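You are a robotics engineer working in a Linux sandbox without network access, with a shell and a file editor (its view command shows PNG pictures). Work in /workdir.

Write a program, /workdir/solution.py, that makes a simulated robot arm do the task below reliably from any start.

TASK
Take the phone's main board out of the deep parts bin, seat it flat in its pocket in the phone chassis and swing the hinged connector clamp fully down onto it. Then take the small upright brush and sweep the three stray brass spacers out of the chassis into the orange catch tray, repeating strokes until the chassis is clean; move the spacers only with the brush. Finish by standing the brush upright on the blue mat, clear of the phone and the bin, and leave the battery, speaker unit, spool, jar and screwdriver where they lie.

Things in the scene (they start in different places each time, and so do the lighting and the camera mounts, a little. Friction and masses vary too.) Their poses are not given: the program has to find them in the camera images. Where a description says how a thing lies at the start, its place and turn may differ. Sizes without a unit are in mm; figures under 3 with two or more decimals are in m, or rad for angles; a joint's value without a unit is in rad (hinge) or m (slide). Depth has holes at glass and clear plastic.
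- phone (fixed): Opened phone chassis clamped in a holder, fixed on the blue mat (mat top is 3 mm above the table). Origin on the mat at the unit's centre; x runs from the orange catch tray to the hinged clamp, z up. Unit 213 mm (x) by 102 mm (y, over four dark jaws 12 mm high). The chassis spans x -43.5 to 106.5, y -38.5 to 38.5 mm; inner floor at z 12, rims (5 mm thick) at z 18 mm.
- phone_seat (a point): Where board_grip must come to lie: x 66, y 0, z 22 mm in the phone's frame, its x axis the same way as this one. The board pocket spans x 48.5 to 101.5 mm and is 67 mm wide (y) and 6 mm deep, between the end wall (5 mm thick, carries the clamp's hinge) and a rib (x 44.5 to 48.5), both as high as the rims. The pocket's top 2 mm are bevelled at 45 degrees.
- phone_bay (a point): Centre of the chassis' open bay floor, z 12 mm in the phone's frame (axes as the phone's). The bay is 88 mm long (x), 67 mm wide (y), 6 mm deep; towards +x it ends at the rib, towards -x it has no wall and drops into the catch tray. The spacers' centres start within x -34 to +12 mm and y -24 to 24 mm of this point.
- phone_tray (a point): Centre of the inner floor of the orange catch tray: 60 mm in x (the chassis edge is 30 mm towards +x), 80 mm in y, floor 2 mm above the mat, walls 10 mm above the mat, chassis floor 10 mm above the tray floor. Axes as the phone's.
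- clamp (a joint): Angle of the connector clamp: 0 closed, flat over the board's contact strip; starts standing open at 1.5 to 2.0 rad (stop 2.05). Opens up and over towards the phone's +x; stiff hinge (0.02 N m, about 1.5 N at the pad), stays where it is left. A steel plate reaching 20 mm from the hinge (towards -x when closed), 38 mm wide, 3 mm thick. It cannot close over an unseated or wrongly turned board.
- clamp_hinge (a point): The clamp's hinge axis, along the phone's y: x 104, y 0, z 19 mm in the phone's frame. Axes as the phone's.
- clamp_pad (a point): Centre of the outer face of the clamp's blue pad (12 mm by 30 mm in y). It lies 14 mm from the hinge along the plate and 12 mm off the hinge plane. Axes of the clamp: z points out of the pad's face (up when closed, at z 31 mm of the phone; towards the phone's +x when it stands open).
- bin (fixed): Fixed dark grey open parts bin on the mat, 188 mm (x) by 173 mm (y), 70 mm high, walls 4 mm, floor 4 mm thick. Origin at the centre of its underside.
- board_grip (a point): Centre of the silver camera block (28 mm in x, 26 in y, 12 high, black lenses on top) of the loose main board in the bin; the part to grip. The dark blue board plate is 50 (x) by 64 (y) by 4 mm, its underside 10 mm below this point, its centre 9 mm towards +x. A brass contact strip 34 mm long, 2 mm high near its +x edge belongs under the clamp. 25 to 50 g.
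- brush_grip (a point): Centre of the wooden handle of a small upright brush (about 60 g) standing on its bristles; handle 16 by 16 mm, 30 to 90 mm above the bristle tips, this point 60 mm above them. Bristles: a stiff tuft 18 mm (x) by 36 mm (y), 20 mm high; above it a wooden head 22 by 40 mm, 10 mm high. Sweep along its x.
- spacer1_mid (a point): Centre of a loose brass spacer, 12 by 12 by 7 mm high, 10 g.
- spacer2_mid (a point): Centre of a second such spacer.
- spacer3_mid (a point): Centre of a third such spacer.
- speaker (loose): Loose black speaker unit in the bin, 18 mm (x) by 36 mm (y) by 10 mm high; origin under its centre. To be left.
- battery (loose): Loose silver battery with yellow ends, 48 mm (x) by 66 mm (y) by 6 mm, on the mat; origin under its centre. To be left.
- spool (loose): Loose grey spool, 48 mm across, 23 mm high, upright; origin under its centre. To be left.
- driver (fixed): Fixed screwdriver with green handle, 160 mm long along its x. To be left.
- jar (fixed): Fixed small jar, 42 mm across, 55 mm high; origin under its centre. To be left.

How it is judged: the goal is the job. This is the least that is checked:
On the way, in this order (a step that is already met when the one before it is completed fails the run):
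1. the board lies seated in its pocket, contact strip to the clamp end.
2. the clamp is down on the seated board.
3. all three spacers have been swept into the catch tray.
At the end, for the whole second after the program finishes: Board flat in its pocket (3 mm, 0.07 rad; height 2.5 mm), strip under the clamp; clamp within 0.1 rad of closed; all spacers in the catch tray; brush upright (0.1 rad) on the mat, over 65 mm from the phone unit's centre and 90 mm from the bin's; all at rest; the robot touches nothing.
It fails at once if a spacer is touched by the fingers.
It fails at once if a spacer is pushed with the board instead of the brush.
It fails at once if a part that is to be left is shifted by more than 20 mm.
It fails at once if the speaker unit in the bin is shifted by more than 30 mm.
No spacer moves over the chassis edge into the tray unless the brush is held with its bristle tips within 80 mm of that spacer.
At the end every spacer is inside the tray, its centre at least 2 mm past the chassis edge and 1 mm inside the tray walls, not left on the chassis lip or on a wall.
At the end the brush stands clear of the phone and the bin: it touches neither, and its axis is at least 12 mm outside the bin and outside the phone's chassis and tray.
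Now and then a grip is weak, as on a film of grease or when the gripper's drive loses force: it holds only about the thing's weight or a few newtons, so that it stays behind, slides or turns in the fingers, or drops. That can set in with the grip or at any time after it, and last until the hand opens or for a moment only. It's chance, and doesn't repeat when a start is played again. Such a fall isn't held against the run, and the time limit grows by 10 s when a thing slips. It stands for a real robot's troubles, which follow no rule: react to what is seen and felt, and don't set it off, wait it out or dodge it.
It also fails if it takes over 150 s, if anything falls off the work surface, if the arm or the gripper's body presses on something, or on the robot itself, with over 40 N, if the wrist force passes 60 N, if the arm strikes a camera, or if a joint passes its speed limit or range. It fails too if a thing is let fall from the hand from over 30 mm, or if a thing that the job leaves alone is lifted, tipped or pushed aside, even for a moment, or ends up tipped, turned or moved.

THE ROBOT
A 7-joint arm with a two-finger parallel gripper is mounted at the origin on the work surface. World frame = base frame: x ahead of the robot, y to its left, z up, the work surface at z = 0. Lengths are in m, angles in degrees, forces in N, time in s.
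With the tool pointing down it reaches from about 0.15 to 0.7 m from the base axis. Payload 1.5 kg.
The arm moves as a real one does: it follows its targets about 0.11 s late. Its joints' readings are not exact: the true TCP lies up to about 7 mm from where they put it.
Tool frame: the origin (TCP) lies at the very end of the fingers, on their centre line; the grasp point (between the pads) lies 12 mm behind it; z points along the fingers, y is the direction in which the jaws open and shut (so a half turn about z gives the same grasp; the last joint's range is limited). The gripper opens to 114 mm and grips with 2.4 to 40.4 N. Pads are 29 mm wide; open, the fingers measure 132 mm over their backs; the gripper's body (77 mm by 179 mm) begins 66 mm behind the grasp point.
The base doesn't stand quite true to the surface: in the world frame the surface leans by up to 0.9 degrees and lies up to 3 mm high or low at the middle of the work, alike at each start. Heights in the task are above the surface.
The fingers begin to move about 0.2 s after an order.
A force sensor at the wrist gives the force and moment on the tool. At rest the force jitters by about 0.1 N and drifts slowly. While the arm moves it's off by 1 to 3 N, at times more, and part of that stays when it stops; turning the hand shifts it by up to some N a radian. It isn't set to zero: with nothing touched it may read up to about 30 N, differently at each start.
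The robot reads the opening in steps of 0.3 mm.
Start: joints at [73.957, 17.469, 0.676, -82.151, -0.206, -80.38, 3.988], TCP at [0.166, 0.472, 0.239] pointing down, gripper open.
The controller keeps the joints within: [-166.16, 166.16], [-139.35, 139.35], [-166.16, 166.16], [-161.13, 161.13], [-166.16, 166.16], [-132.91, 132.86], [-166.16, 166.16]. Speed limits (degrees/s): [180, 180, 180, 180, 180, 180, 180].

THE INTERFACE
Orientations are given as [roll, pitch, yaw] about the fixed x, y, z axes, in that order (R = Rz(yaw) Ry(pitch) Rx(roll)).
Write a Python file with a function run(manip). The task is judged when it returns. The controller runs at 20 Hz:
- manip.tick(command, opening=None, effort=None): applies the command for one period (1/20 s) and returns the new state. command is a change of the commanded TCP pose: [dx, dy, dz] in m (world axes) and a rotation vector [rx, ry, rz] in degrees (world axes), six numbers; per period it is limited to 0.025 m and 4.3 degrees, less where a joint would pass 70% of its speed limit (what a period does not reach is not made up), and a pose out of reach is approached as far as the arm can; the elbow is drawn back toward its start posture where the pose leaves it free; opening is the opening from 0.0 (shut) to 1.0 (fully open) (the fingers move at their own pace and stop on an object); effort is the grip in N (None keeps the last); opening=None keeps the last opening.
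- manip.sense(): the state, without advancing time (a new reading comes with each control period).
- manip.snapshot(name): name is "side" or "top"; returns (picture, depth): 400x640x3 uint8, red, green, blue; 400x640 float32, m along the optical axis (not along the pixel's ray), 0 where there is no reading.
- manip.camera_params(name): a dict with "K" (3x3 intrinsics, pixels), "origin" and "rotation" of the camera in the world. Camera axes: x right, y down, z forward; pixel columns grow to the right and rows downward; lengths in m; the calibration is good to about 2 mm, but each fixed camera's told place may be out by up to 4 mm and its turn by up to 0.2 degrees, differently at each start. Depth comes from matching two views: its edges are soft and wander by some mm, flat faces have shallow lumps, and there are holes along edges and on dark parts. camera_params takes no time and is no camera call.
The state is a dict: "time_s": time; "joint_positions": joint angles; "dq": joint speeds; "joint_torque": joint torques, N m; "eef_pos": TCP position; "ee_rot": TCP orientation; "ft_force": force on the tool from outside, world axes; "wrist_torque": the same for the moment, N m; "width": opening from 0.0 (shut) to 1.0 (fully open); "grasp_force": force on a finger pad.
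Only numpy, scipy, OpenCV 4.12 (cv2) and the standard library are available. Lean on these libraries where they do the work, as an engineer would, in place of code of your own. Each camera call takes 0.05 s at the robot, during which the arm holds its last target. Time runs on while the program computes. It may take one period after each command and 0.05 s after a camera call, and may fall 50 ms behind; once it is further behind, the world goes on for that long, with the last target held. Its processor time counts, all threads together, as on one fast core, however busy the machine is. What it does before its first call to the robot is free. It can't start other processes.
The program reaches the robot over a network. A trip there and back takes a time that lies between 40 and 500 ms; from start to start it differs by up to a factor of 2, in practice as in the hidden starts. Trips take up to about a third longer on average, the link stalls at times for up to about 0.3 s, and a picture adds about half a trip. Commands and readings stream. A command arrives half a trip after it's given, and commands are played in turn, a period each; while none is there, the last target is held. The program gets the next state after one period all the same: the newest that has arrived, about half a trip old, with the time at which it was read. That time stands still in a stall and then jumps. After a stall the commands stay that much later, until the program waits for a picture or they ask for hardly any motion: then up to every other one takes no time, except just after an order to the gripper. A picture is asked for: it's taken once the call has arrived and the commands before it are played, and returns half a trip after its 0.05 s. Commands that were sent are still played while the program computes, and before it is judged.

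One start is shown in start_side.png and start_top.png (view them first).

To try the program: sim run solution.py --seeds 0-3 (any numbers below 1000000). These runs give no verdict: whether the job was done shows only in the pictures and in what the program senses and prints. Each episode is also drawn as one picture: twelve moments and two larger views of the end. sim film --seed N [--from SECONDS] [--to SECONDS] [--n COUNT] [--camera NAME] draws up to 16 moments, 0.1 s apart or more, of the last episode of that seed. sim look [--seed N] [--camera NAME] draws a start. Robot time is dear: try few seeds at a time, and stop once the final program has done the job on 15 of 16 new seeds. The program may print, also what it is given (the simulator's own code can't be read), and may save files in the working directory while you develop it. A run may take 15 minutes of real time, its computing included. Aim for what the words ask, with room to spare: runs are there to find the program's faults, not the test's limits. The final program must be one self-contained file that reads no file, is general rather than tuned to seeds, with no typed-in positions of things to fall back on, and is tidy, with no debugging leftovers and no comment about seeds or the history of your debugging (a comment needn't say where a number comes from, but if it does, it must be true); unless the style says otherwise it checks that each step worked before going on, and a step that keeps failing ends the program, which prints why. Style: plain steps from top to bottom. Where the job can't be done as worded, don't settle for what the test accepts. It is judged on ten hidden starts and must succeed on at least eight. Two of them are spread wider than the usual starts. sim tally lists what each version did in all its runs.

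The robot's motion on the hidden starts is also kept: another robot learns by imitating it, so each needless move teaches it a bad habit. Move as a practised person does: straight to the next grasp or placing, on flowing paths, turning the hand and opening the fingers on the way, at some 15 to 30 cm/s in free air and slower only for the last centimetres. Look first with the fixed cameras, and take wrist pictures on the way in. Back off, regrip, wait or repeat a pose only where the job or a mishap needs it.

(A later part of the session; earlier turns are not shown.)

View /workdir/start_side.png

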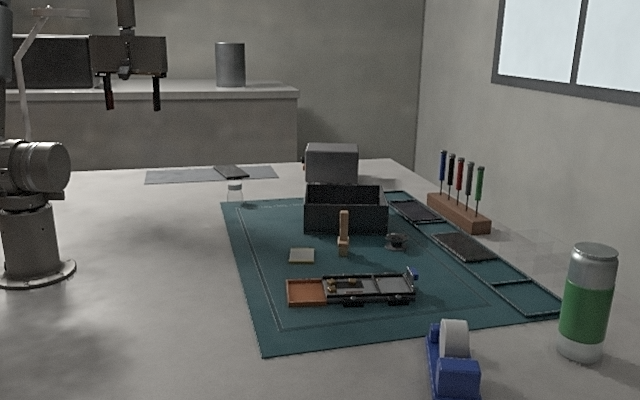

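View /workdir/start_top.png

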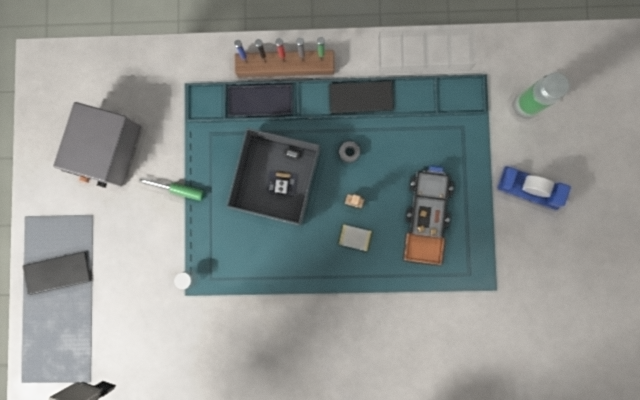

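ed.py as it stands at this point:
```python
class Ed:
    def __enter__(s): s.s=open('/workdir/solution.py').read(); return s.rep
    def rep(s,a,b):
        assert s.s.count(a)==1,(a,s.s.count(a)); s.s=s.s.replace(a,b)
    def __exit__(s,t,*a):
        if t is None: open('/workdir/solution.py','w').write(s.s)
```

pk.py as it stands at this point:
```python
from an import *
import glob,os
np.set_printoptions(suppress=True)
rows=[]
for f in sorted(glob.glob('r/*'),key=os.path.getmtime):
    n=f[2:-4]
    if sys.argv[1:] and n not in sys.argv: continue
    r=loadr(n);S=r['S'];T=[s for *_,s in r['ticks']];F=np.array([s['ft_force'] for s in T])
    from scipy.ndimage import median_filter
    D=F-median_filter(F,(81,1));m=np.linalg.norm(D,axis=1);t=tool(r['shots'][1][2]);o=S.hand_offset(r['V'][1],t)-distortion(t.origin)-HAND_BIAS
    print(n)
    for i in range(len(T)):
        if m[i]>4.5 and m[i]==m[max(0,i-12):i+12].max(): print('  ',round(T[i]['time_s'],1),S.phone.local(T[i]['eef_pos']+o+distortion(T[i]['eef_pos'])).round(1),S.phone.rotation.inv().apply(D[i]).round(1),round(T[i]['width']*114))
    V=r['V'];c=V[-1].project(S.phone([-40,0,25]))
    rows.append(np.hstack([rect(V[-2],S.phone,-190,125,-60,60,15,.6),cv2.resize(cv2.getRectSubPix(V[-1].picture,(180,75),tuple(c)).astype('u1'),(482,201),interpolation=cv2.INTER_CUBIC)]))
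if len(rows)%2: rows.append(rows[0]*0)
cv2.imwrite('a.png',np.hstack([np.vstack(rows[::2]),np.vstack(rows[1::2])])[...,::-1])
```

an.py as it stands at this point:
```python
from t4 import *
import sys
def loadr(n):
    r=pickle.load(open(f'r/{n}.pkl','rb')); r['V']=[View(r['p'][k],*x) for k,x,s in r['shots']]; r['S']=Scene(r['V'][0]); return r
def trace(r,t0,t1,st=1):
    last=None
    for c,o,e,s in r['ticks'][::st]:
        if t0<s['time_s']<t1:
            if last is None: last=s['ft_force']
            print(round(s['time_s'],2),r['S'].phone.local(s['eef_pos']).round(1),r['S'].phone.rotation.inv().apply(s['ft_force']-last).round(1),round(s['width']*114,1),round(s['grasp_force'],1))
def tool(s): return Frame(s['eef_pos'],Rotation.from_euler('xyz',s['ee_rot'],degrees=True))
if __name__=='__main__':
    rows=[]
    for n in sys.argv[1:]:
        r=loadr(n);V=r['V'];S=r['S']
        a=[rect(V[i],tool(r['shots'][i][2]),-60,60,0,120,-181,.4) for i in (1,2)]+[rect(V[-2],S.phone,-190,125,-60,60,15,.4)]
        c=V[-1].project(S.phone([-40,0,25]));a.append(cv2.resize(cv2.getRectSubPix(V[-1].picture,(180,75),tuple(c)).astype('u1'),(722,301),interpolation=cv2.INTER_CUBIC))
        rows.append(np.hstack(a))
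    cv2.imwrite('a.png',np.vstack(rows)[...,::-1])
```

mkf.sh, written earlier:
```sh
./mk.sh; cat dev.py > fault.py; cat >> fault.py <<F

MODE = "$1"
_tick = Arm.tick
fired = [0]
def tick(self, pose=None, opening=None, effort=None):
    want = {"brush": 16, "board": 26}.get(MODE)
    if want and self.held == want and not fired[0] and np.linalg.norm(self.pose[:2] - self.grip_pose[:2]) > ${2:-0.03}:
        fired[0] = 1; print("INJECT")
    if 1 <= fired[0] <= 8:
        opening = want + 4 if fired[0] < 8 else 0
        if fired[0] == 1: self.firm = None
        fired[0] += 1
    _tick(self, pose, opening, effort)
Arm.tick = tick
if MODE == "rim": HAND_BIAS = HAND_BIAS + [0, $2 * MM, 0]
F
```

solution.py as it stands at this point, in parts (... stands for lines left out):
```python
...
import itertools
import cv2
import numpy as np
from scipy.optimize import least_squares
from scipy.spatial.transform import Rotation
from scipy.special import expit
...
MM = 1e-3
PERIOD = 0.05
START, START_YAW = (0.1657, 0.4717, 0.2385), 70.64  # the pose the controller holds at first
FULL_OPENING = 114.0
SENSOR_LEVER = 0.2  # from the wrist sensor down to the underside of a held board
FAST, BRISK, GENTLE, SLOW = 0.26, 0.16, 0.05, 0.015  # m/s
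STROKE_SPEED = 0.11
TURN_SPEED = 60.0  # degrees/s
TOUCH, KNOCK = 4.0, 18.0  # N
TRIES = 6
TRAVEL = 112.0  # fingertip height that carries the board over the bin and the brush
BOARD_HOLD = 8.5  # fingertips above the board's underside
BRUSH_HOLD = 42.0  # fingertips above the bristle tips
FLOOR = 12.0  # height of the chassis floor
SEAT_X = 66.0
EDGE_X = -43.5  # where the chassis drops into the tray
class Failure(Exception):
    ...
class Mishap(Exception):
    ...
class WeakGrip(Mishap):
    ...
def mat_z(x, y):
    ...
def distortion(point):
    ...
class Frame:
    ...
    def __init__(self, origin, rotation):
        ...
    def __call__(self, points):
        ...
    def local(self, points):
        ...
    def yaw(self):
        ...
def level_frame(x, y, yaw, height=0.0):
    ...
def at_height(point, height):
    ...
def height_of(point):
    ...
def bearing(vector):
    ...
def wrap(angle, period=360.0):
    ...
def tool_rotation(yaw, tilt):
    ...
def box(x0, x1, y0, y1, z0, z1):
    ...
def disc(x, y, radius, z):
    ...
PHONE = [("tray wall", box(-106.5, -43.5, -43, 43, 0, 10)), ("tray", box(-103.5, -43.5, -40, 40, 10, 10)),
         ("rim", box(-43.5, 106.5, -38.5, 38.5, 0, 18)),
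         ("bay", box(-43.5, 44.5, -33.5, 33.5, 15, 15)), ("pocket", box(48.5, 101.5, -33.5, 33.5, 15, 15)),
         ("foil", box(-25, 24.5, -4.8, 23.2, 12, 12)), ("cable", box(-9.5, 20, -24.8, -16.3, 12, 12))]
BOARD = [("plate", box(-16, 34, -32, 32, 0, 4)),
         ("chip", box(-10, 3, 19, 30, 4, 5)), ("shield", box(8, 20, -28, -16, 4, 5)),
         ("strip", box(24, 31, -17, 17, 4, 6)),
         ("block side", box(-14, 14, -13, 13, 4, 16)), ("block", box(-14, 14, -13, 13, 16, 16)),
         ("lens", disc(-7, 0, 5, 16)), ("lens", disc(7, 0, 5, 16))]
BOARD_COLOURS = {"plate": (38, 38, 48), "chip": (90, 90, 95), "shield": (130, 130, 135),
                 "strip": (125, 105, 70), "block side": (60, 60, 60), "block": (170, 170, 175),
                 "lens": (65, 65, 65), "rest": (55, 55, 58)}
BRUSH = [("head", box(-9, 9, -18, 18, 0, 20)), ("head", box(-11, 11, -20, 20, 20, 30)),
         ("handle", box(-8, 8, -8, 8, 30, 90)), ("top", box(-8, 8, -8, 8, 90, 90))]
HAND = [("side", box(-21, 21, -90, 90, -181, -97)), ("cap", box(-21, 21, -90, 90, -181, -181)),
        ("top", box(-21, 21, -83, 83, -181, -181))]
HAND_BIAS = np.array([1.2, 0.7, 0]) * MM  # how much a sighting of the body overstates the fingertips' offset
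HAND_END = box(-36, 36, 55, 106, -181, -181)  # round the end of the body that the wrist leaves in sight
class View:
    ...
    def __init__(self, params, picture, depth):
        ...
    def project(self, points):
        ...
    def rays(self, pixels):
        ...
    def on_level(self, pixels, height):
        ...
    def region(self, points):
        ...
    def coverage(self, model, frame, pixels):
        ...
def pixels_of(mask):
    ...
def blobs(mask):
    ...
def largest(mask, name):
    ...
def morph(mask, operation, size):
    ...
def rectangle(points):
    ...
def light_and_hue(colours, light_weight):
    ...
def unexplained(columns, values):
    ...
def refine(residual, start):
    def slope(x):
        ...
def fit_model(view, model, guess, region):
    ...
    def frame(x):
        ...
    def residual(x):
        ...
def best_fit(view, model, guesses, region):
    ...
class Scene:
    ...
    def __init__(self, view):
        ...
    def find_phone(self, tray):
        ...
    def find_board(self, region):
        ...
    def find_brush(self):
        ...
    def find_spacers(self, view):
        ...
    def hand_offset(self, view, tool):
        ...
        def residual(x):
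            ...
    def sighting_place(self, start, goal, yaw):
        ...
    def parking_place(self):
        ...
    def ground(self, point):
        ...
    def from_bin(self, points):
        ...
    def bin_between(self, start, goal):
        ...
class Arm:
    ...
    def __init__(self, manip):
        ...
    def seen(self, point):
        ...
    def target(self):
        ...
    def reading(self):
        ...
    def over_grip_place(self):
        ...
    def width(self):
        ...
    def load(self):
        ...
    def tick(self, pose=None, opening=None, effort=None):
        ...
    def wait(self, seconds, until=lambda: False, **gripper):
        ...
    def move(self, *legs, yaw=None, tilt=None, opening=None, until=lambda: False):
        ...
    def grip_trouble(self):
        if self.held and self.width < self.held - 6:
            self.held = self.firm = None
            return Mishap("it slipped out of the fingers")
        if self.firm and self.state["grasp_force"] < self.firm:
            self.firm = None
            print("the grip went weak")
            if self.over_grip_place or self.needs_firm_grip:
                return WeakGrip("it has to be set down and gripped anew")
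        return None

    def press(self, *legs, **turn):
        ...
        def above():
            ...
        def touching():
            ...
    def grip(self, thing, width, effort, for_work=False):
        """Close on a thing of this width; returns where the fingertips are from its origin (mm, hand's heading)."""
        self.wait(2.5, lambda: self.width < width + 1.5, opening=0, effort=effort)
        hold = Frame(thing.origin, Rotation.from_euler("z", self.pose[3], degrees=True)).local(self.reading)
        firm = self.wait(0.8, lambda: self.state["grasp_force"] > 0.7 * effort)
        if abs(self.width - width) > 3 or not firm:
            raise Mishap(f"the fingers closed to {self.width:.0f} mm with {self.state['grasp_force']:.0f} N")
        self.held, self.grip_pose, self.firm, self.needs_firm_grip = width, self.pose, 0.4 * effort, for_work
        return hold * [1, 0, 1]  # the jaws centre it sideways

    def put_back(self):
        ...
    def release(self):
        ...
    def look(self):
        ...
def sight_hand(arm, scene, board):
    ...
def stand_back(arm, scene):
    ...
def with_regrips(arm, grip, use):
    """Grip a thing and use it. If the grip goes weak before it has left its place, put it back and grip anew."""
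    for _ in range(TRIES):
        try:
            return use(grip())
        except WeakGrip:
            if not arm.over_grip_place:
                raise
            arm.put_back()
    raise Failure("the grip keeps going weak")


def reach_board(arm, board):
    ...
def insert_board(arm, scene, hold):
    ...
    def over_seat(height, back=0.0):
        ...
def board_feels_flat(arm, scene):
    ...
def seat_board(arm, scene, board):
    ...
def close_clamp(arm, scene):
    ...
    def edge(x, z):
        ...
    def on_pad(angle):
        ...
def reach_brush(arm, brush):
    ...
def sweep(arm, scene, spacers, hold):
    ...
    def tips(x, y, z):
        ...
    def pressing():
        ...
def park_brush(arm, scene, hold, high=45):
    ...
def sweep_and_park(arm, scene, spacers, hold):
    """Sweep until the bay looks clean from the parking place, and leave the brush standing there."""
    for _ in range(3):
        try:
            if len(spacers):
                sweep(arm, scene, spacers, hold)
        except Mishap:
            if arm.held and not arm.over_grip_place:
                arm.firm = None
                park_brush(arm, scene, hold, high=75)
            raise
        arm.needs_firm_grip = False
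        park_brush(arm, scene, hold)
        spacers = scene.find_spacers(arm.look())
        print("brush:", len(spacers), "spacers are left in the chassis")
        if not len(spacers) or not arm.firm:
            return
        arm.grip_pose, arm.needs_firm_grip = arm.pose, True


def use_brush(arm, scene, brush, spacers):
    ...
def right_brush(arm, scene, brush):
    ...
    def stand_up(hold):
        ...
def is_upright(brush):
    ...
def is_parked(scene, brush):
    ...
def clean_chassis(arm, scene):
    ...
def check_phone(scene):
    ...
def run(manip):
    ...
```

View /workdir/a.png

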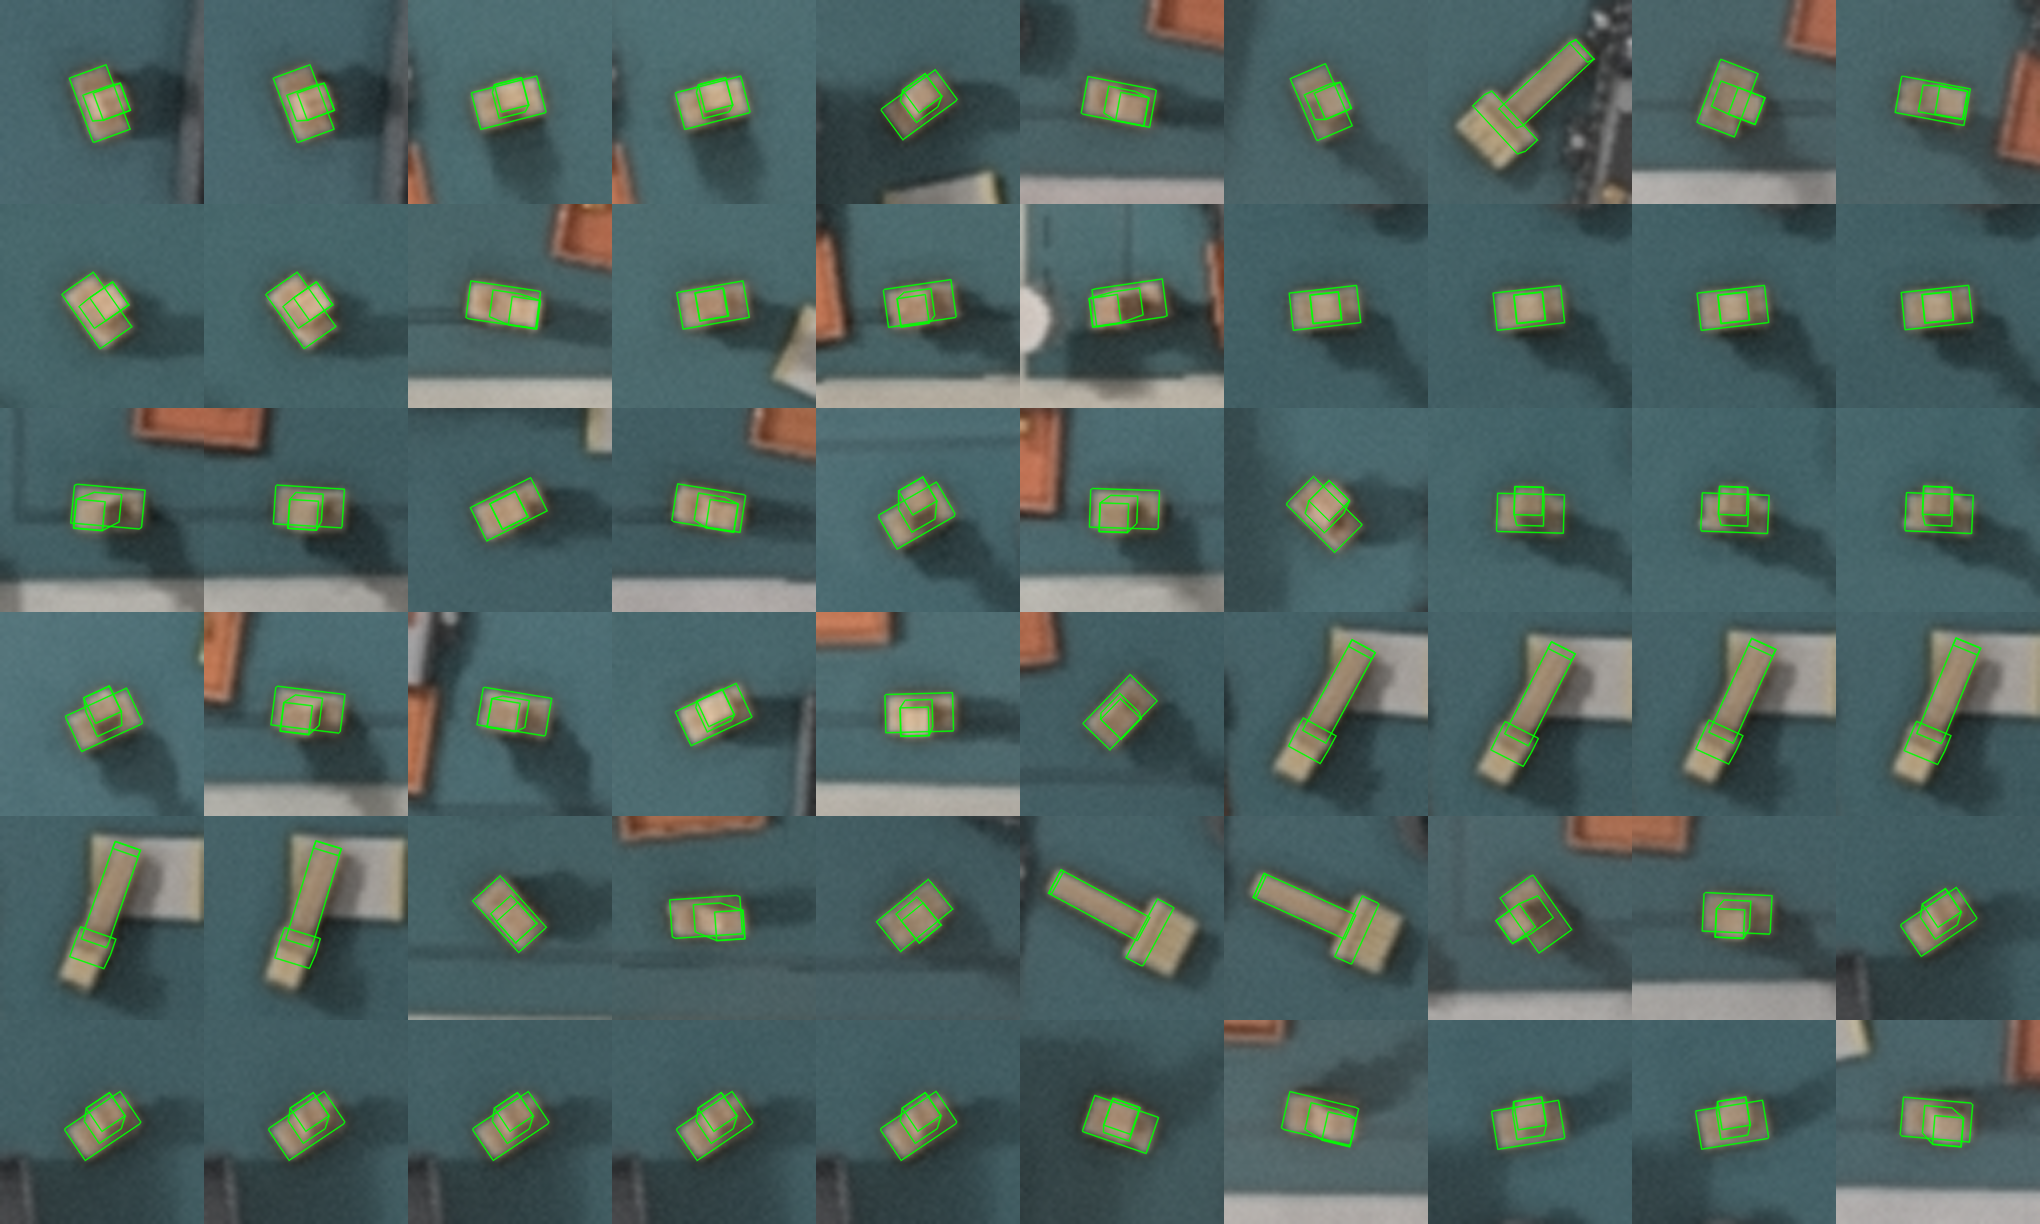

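```bash
cd /workdir; python3 - <<'E'
from ed import *
with Ed() as rep:
    rep("        arm.grip_pose, arm.needs_firm_grip = arm.pose, True\n","        arm.needs_firm_grip = True\n")
    rep('''        if abs(self.width - width) > 3 or not firm:
            raise Mishap(f"the fingers closed to {self.width:.0f} mm with {self.state['grasp_force']:.0f} N")
        self.held, self.grip_pose, self.firm, self.needs_firm_grip = width, self.pose, 0.4 * effort, for_work
''','''        if abs(self.width - width) > 3:
            raise Mishap(f"the fingers closed to {self.width:.0f} mm, not {width} mm")
        self.held, self.grip_pose, self.needs_firm_grip = width, self.pose, for_work
        if not firm:
            raise WeakGrip("the grip is weak")
        self.firm = 0.4 * effort
''')
    rep('''            print("the grip went weak")
            if self.over_grip_place or self.needs_firm_grip:
                return WeakGrip("it has to be set down and gripped anew")
''','''            if self.over_grip_place or self.needs_firm_grip:
                return WeakGrip("the grip went weak")
            print("hand: the grip went weak under way; going on")
''')
    rep('''        except WeakGrip:
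            if not arm.over_grip_place:
                raise
''','''        except WeakGrip as mishap:
            if not arm.over_grip_place:
                raise
            print(f"hand: {mishap}; gripping anew")
''')
E
rm -f r/*; ./mkf.sh brush 0.02; sim run fault.py --seeds 13,14 | grep -v 'printed\|drawn'; ./mkf.sh rim -6;  sim run fault.py --seeds 16 | grep -v 'printed\|drawn';  ./mkf.sh board 0.13;  sim run fault.py --seeds 18 | grep -v 'printed\|drawn'; python3 pk.py
```

```text
seed 13: ran (59.8 s, 0.38 s of it while the program computed)
  peaks (forces smoothed over 0.04 s; joint_speed as a share of its limit): {'wrist_N': 6.43, 'joint_speed': 0.71}
    4.6 hand: seen [0.9 3.3] mm from its reading
    13.1 board: seated
    16.6 clamp: its pad is 0.1 mm from closed, pressed with 3.7 N
    21.2 INJECT
    22.6 brush: it slipped out of the fingers
    25.4 brush: it has fallen over
    34.7 hand: the grip went weak under way; going on
    54.9 brush: 0 spacers are left in the chassis
    57.8 board: seen -0.3 mm, -0.6 mm and -0.3 degrees from its seat
    57.8 done: board seated, clamp down, chassis clean, brush parked
    /workdir/r/512822.pkl
seed 14: ran (54.84 s, 0.42 s of it while the program computed)
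  peaks (forces smoothed over 0.04 s; joint_speed as a share of its limit): {'wrist_N': 12.05, 'joint_speed': 0.63}
    4.5 hand: seen [-2.6  5.3] mm from its reading
    13.0 board: seated
    16.4 clamp: its pad is 0.1 mm from closed, pressed with 3.4 N
    20.6 INJECT
    22.0 brush: it slipped out of the fingers
    24.8 brush: it has fallen over
    34.1 hand: the grip went weak under way; going on
    49.5 hand: the grip went weak under way; going on
    50.1 brush: 0 spacers are left in the chassis
    52.9 board: seen 0.4 mm, -0.0 mm and -0.2 degrees from its seat
    52.9 done: board seated, clamp down, chassis clean, brush parked
    /workdir/r/509898.pkl
2 run
seed 16: ran (86.1 s, 2.47 s of it while the program computed)
  peaks (forces smoothed over 0.04 s; joint_speed as a share of its limit): {'wrist_N': 16.96, 'joint_speed': 0.27}
    4.9 hand: seen [-2.3  5. ] mm from its reading
    10.6 hand: the grip went weak under way; going on
    15.3 board: it does not lie flat in its pocket
    23.0 hand: the grip went weak; gripping anew
    30.9 board: it does not lie flat in its pocket
    43.4 board: it does not lie flat in its pocket
    55.8 board: it does not lie flat in its pocket
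    68.1 board: it does not lie flat in its pocket
    80.3 board: it does not lie flat in its pocket
    84.0 stopped: the board could not be seated
    /workdir/r/490857.pkl
1 run
seed 18: ran (51.55 s, 0.86 s of it while the program computed)
  peaks (forces smoothed over 0.04 s; joint_speed as a share of its limit): {'wrist_N': 9.92, 'joint_speed': 0.29}
    4.8 hand: seen [0.3 3.6] mm from its reading
    9.9 INJECT
    11.1 board: it slipped out of the fingers
    22.6 board: seated
    26.1 clamp: its pad is 0.1 mm from closed, pressed with 3.8 N
    34.7 brush: the bristles came down too early
    46.3 brush: 0 spacers are left in the chassis
    49.4 board: seen 0.6 mm, 0.5 mm and 0.3 degrees from its seat
    49.4 done: board seated, clamp down, chassis clean, brush parked
    /workdir/r/498602.pkl
1 run
509898
   12.8 [66.4 -0.3 19. ] [0.1 0.  6.4] 26
   16.9 [103.   -0.6  31.1] [ 1.  -0.3  5.4] 1
   30.7 [  -6.3 -128.4   12.2] [ 0.6 -0.8  8.5] 16
   35.1 [-154.    -2.    63.4] [-0.5  2.3  8.3] 16
   42.1 [-155.1   -2.    41.4] [0.  0.1 5.1] 16
   50.2 [-146.7   65.7   44.4] [-0.9  0.2 12.6] 16
512822
   12.9 [66.1 -0.3 18.7] [0.6 0.3 6.7] 26
   16.8 [102.6   0.2  31.1] [-0.1  0.1  5.5] 1
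   18.5 [   4.2 -114.2  112.4] [ 4.3  2.1 -2. ] 38
   39.0 [-149.4   50.9   58.4] [-0.8  1.1  6.1] 16
490857
   13.1 [67.9 -4.8 23.9] [-2.1  0.8 15.2] 26
   15.8 [70.3 -5.7 21.5] [-4.6  0.3 16.5] 38
   28.7 [67.  -5.9 23. ] [-0.8 -0.5  9.9] 26
   31.4 [70.5 -5.7 21.4] [-4.  -0.8 16.4] 38
   41.0 [67.1 -6.5 23. ] [-1.  -0.5  9.8] 26
   43.8 [70.5 -5.8 21.4] [-3.6 -0.6 16.1] 38
   45.2 [ 20.7 -25.7 123.9] [ 4.   3.4 -0.4] 38
   53.6 [67.1 -5.9 23. ] [-1.1 -0.4  9.6] 26
   56.3 [70.5 -5.9 21.4] [-4.1 -0.7 15.8] 38
   65.8 [67. -6. 23.] [-0.8 -0.4  9.4] 26
   68.5 [70.6 -6.2 21.4] [-4.3 -0.8 16.3] 38
   78.0 [67.2 -6.5 23. ] [-0.9 -0.5  9.6] 26
   80.8 [70.5 -5.9 21.4] [-3.9 -0.7 16.2] 38
498602
   2.8 [-188.2  -71.2  163.9] [-4.1  5.2 -0.2] 42
   18.0 [  38.1 -264.2    7.9] [-0.1  0.2  4.9] 26
   22.4 [66.4  1.4 19.9] [-0.9  1.3  7.4] 26
   26.2 [102.7   0.2  31.1] [-0.1 -0.1  5.5] 1
   32.4 [  8.1 -13.4  59.6] [ 0.4 -0.2 10. ] 16
```

```bash
cd /workdir; python3 -c "
from an import *
np.set_printoptions(suppress=True)
r=loadr(490857);trace(r,7.5,8.3,2);trace(r,12.4,13.6,1);print();trace(r,40.3,41.4);print()
r=loadr(498602);print(r['S'].find_spacers(r['V'][0]));trace(r,29.3,29.9,3);trace(r,31.4,33,1);print()
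r=loadr(509898);trace(r,33.5,35.5,2);print();trace(r,49,50.3,2)
"; python3 -c "
from an import *
import glob
for f in glob.glob('r/*')+glob.glob('r_old/*'):
  r=pickle.load(open(f,'rb'));S=Scene(View(r['p']['top'],*r['shots'][0][1]));P=np.array([S.phone.local(s['eef_pos']) for *_,s in r['ticks'] if abs(s['width']*114-16)<1]).reshape(-1,3)
  if len(P)<20: continue
  m=(np.diff(P[:,0])<-1.5)&(P[1:,2]<62)&(abs(P[1:,1])<25)&(P[1:,0]>-45);print(f,round(P[3,2],1),(P[1:][m][::2,2]-P[3,2]-12).round(1))
"
```

```text
7.53 [ 126.8 -379.6   16.3] [0. 0. 0.] 41.9 0.0
7.62 [ 126.8 -379.6   15.2] [ 0.3 -0.  -0.2] 41.9 0.0
7.72 [ 126.7 -379.6   14.1] [ 0.6  0.3 -0.2] 41.9 0.0
7.82 [ 126.7 -379.6   13.5] [ 0.2  0.2 -0.4] 41.9 0.0
7.91 [ 126.6 -379.6   13. ] [ 0.7  0.4 -0.4] 41.9 0.0
7.94 [ 126.5 -379.6   12.8] [ 0.6  0.3 -0.4] 41.9 0.0
8.14 [ 126.3 -379.4   11.8] [ 0.4  0.8 -0.3] 38.1 0.0
8.22 [ 126.2 -379.3   11.5] [0.4 0.4 0. ] 29.9 0.0
12.42 [68.8 -2.7 27.1] [0. 0. 0.] 25.8 20.0
12.47 [68.8 -2.6 27. ] [-0.4  0.2  1.8] 25.8 20.0
12.54 [68.8 -2.6 26.8] [-0.6  0.3  4.6] 25.8 20.0
12.59 [68.8 -2.6 26.6] [-1.4  0.4  6.4] 25.8 20.0
12.59 [68.8 -2.6 26.6] [-1.4  0.4  6.4] 25.8 20.0
12.59 [68.8 -2.6 26.6] [-1.4  0.4  6.4] 25.8 20.0
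12.72 [68.7 -2.3 25.7] [-1.7  0.1  7.7] 25.8 20.1
12.78 [69.  -2.1 25.2] [-1.6 -0.1  7.6] 25.8 20.2
12.82 [69.5 -1.9 24.8] [-1.5  0.8  9.6] 25.8 20.3
12.88 [69.9 -1.8 24.5] [-1.9  1.  10. ] 25.8 20.3
12.93 [70.2 -1.7 24.2] [-1.6  1.2 11.1] 25.8 20.4
12.98 [70.6 -1.7 24.2] [-1.5  0.8 12.5] 25.8 20.4
13.02 [70.7 -1.7 24.1] [-1.9  0.7 12.4] 25.8 20.5
13.07 [70.7 -1.7 24.1] [-1.8  0.8 12.9] 25.8 20.5
13.1 [70.8 -1.6 23.9] [-1.9  1.  13. ] 25.8 20.5
13.14 [70.8 -1.6 23.9] [-1.7  0.7 12.5] 25.8 20.5
13.19 [70.8 -1.7 24.1] [-0.1  0.2  7.3] 25.8 20.3
13.28 [70.3 -2.  24.4] [1.7 0.8 2.6] 25.8 20.1
13.3 [70.3 -2.1 24.4] [2.  0.7 2.3] 25.8 20.1
13.34 [70.3 -2.1 24.4] [2.3 0.9 1.9] 25.8 20.1
13.39 [67.  -3.  23.6] [-1.   0.2 -3.9] 28.4 0.0
13.49 [68.3 -2.9 23.9] [ 2.4  0.8 -2.8] 36.3 0.0
13.53 [66.9 -3.6 23.9] [ 0.7 -0.3 -2.1] 37.3 0.0
13.58 [65.6 -4.5 23.8] [-0.4 -0.9 -2. ] 37.8 0.0

40.34 [69.9 -2.6 25.6] [0. 0. 0.] 26.1 19.8
40.39 [69.9 -2.7 25. ] [-0.  -0.3  0. ] 26.1 19.8
40.44 [69.9 -2.9 24.3] [ 0.4 -0.2 -0.1] 26.1 19.8
40.49 [69.9 -3.2 23.5] [ 0.4 -0.5  1.1] 26.1 19.7
40.54 [69.9 -3.2 23.4] [-0.6 -0.6  3.1] 26.1 19.7
40.58 [69.9 -3.3 23.3] [-0.5 -0.6  4.6] 26.1 19.6
40.58 [69.9 -3.3 23.3] [-0.5 -0.6  4.6] 26.1 19.6
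40.62 [69.9 -3.3 23.2] [-0.5 -0.4  6.2] 26.1 19.6
40.67 [70.  -3.3 23.2] [-0.5 -0.1  7.6] 26.1 19.5
40.77 [69.9 -3.3 23.1] [-1.  -0.6  8.9] 26.1 19.5
40.83 [70.  -3.3 23.1] [-1.1 -0.7  9.6] 26.1 19.5
40.88 [70.  -3.3 23.1] [-1.5 -0.6  9.7] 26.1 19.4
40.91 [70.  -3.3 23. ] [-1.4 -0.6  9.8] 26.1 19.4
40.96 [70.  -3.3 23. ] [-1.3 -0.8  9.9] 26.1 19.4
41.04 [70.  -3.3 23. ] [-1.5 -0.8 10. ] 26.1 19.4
41.08 [70.  -3.3 23. ] [-1.4 -0.6  9.7] 26.1 19.4
41.12 [70.  -3.3 23. ] [-1.4 -0.8  9.7] 26.1 19.4
41.17 [70.  -3.4 23. ] [-1.4 -0.7  9.7] 26.1 19.4
41.25 [70.  -3.3 23.1] [-0.9 -0.4  9.4] 26.1 19.4
41.28 [69.9 -3.3 23.1] [-0.7 -0.3  9.4] 26.1 19.4
41.33 [69.9 -3.3 23.1] [-0.8 -0.4  9.7] 26.1 19.4
41.38 [69.9 -3.5 22.5] [ 0.5 -0.8  0.3] 26.8 0.0

[[  7.55570781  -3.50137177]
 [-17.44009596  20.8513975 ]
 [-17.96524871 -11.58216445]]
29.31 [ 119.1 -167.1   42.2] [0. 0. 0.] 15.8 16.0
29.43 [ 119.1 -167.1   42.2] [ 0.2  0.1 -0.2] 15.8 16.0
29.62 [ 119.1 -167.1   42.2] [-0.   0.2  0.9] 15.8 16.0
29.77 [ 119.1 -167.1   42.2] [0.2 0.2 0.8] 15.8 16.0
31.42 [ 33.6  -8.8 104.4] [0. 0. 0.] 15.8 16.0
31.47 [33.3 -9.4 97.5] [ 0.  -1.   0.8] 15.8 16.0
31.48 [33.3 -9.5 96.4] [ 0.1 -0.3  0.9] 15.8 16.0
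31.52 [ 33.3 -10.6  89.4] [ 0.2 -0.2  1.2] 15.8 16.0
31.62 [ 33.3 -12.1  78.1] [ 1.6 -0.6  0.1] 15.8 16.0
31.64 [ 33.3 -12.4  75.5] [ 1.3 -0.9 -0. ] 15.8 16.0
31.69 [ 33.4 -12.8  71.2] [ 0.5 -0.8  0.2] 15.8 16.0
31.74 [ 33.5 -13.2  67.9] [ 1.  -0.6 -0.5] 15.8 16.0
31.79 [ 33.7 -13.4  65.6] [-0.  -0.8 -0.1] 15.8 16.0
31.86 [ 33.7 -13.6  63.4] [-0.1 -0.6  0.5] 15.8 16.0
31.92 [ 33.3 -13.9  62. ] [ 0.4 -0.3  0.6] 15.8 16.0
31.93 [ 33.2 -14.   61.8] [ 0.3 -0.7  0.6] 15.8 16.0
31.93 [ 33.2 -14.   61.8] [ 0.3 -0.7  0.6] 15.8 16.0
31.93 [ 33.2 -14.   61.8] [ 0.3 -0.7  0.6] 15.8 16.0
32.08 [ 30.8 -15.6  59.8] [2.4 0.6 8. ] 15.8 16.0
32.11 [ 29.  -16.1  59.7] [3.1 0.2 8.5] 15.8 16.0
32.16 [ 24.6 -16.4  59.7] [ 1.6 -0.5  9.6] 15.8 16.0
32.23 [ 17.3 -16.3  59.7] [ 1.5 -0.8  8.6] 15.8 16.0
32.32 [ 10.3 -15.4  59.6] [ 0.9 -0.4 10.2] 15.8 16.0
32.35 [  8.7 -14.7  59.6] [ 0.8 -0.9 10.8] 15.8 16.0
32.4 [  6.1 -14.2  59.6] [ 2.2 -0.1  9.7] 15.8 16.0
32.42 [  4.  -14.5  59.6] [1.5 0.5 9.7] 15.8 16.0
32.47 [  0.2 -15.6  59.6] [ 1.5 -0.7  9.6] 15.8 16.0
32.53 [ -6.8 -16.1  59.6] [1.2 0.2 9.7] 15.8 16.0
32.58 [-12.3 -15.6  59.6] [ 1.7 -0.2  9.2] 15.8 16.0
32.66 [-20.6 -15.3  59.6] [ 1.2 -0.8  9.9] 15.8 16.0
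32.71 [-25.9 -15.2  59.6] [ 1.7 -1.   9.9] 15.8 16.0
32.76 [-30.7 -14.9  59.6] [ 0.6 -0.3  9.2] 15.8 16.0
32.81 [-34.4 -13.9  59.5] [ 0.9 -0.7  6.7] 15.8 16.0
32.86 [-37.7 -12.2  59. ] [-1.1  0.8  0.7] 15.8 16.0
32.91 [-38.8 -13.1  59.5] [ 0.  -1.1 -0.5] 15.8 16.0
32.97 [-39.7 -14.3  62.8] [ 1.8 -1.1 -0.9] 15.8 16.0

33.57 [-145.7   -8.3  133.6] [0. 0. 0.] 15.8 25.0
33.65 [-150.1   -4.1  130.4] [1.  0.  0.2] 15.8 25.0
33.77 [-153.4   -1.6  123. ] [ 1.  -1.  -0.5] 15.8 25.0
33.87 [-153.8   -2.4  116. ] [ 0.5 -1.1 -0.3] 15.8 25.0
33.95 [-153.1   -2.8  108.3] [ 1.7 -0.2 -0.7] 15.8 25.0
34.03 [-152.6   -3.8  100.6] [ 1.6 -0.6  0.6] 15.8 25.0
34.15 [-151.8   -4.2   88.9] [1.7 0.2 0.1] 15.8 6.0
34.25 [-151.9   -4.4   79.9] [ 0.5  0.  -1. ] 15.8 25.0
34.33 [-152.    -4.6   75. ] [ 0.8 -0.2 -0.7] 15.8 25.0
34.46 [-152.1   -5.    70. ] [ 1.  -0.1 -0.1] 15.8 25.0
34.53 [-152.1   -5.1   68.6] [ 0.5 -0.9  0.1] 15.8 25.0
34.67 [-152.2   -5.2   66.7] [ 0.6 -0.5 -0. ] 15.8 25.0
34.77 [-152.3   -5.3   65.4] [ 0.8 -0.7  0.1] 15.8 25.0
34.86 [-152.4   -5.3   64. ] [ 0.8 -0.4 -0. ] 15.8 25.0
34.93 [-152.4   -5.5   63.5] [0.8 0.  1.4] 15.8 25.0
35.07 [-152.3   -6.    63.4] [0.3 1.6 5.7] 15.8 25.0
35.15 [-152.2   -6.3   63.4] [0.1 2.2 8.5] 15.8 25.0
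35.23 [-152.2   -6.5   63.4] [0.6 2.4 8.4] 15.8 25.0
35.37 [-152.1   -6.8   63.5] [0.3 2.2 8.3] 15.8 25.0
35.44 [-152.1   -6.8   63.5] [0.5 2.2 8.6] 15.8 25.0

49.08 [-144.2   63.2   68.1] [0. 0. 0.] 15.8 16.0
49.19 [-145.    62.4   57.5] [0.6 0.6 0.1] 15.8 16.0
49.29 [-145.3   62.    51.3] [ 0.6  0.2 -0.2] 15.8 16.0
49.38 [-145.4   61.9   48.3] [0.1 0.4 0.4] 15.8 16.0
49.48 [-145.2   62.    46. ] [0.5 0.2 0.8] 15.8 5.0
50.12 [-144.7   62.1   44.4] [-0.8  0.2 13.1] 15.8 16.0
50.23 [-144.7   62.1   44.4] [-0.9  0.3 12.8] 15.8 16.0
r/498602.pkl 42.2 [5.6 5.5 5.4 5.4 5.4 5.4 5.4 5.3 2.1 1.  2.  2.3 2.4]
r/509898.pkl 41.4 [5.4 1.4 1.3 1.3 1.6 1.9 2.1 2.2 4.2 2.  1.8 1.8 1.7 1.6 1.5 1.5]
r/512822.pkl 41.6 [1.3 0.5 0.6 0.5 0.5 0.3 5.7 1.1 1.1 1.1 1.1 0.9 0.8 0.9]
r_old/490857.pkl 42.0 [2.5 1.1 2.  2.2 2.1 2.  1.9 2.1 2.2 1.6 1.8 1.8 1.7 1.6 1.7]
r_old/480186.pkl 40.8 [1.6 0.6 0.6 0.5 0.5 0.5 0.5 0.7 1.2 1.8 0.7 0.7 0.7 0.9 1.  1.2 1.4]
r_old/489208.pkl 40.7 [1.2 0.8 0.8 1.1 1.2 1.4 1.5 2.6 1.  1.  1.2 1.4 1.6 1.8]
r_old/499069.pkl 41.8 [5.5 5.5 5.5 5.5 5.5 5.5 5.4 5.3 8.  0.3 0.3 0.7 0.8 2. ]
r_old/479512.pkl 42.3 [-0.1 -0.1 -0.1 -0.1 -0.1 -0.1 -0.2 -0.1 -0.1 -0.1 -0.1 -0.2 -0.2 -0.2
 -0.2]
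r_old/488370.pkl 42.1 [5.6 5.7 5.8 5.8 5.7 5.7 5.7 5.7 1.4 0.  0.5 0.8 1.2]
r_old/484819.pkl 40.3 [3.5 2.2 2.3 2.2 2.  1.9 1.8 2.1 3.2 2.6 2.5 2.5 2.4 2.3 2.2 2.4]
r_old/510432.pkl 40.9 [5.8 0.8 0.9 0.9 0.9 0.9 1.  1.1 1.7 1.2 1.  1.1 1.1 1.2 1.4 1.6]
r_old/494396.pkl 42.4 [0.9 0.2 0.2 0.2 0.2 0.3 0.4 0.8 0.6 0.3 0.3 0.3 0.4 0.6 0.7 1.1]
r_old/487598.pkl 42.3 [ 5.4  5.5  5.6  5.5  5.5  6.   0.3 -0.1 -0.   0.   0.2  0.3  0.5  1.1
  0.3  0.6  0.8  1.1  1.2  1.3]
r_old/509898.pkl 41.4 []
r_old/502479.pkl 42.1 [5.6 5.6 5.6 5.6 5.6 5.4 3.7 0.1 0.1 0.3 0.5 0.7 0.8 0.9]
r_old/486590.pkl 40.4 [ 3.  -0.1 -0.1  0.   0.2  0.4  0.5  0.7  1.4  1.2  0.2  0.4  0.7  0.8
  1.   1.2  1.5  2.1]
r_old/516427.pkl 41.8 [5.6 0.3 0.4 0.4 0.4 0.5 0.9 2.2 2.4 0.5 0.6 1.  1.1 1.2 1.4 1.9]
r_old/512822.pkl 41.6 [ 0.6 -0.9 -0.7 -0.6 -0.7 -0.8 -0.9 -0.7 -0.2  1.3 -0.2 -0.1 -0.1 -0.2
 -0.3 -0.5 -0.2]
r_old/517568.pkl 41.4 [3.5 1.7 2.  2.  1.9 1.8 1.7 2.2 3.9 2.4 2.5 2.4 2.4 2.3 2.2 2.3]
```

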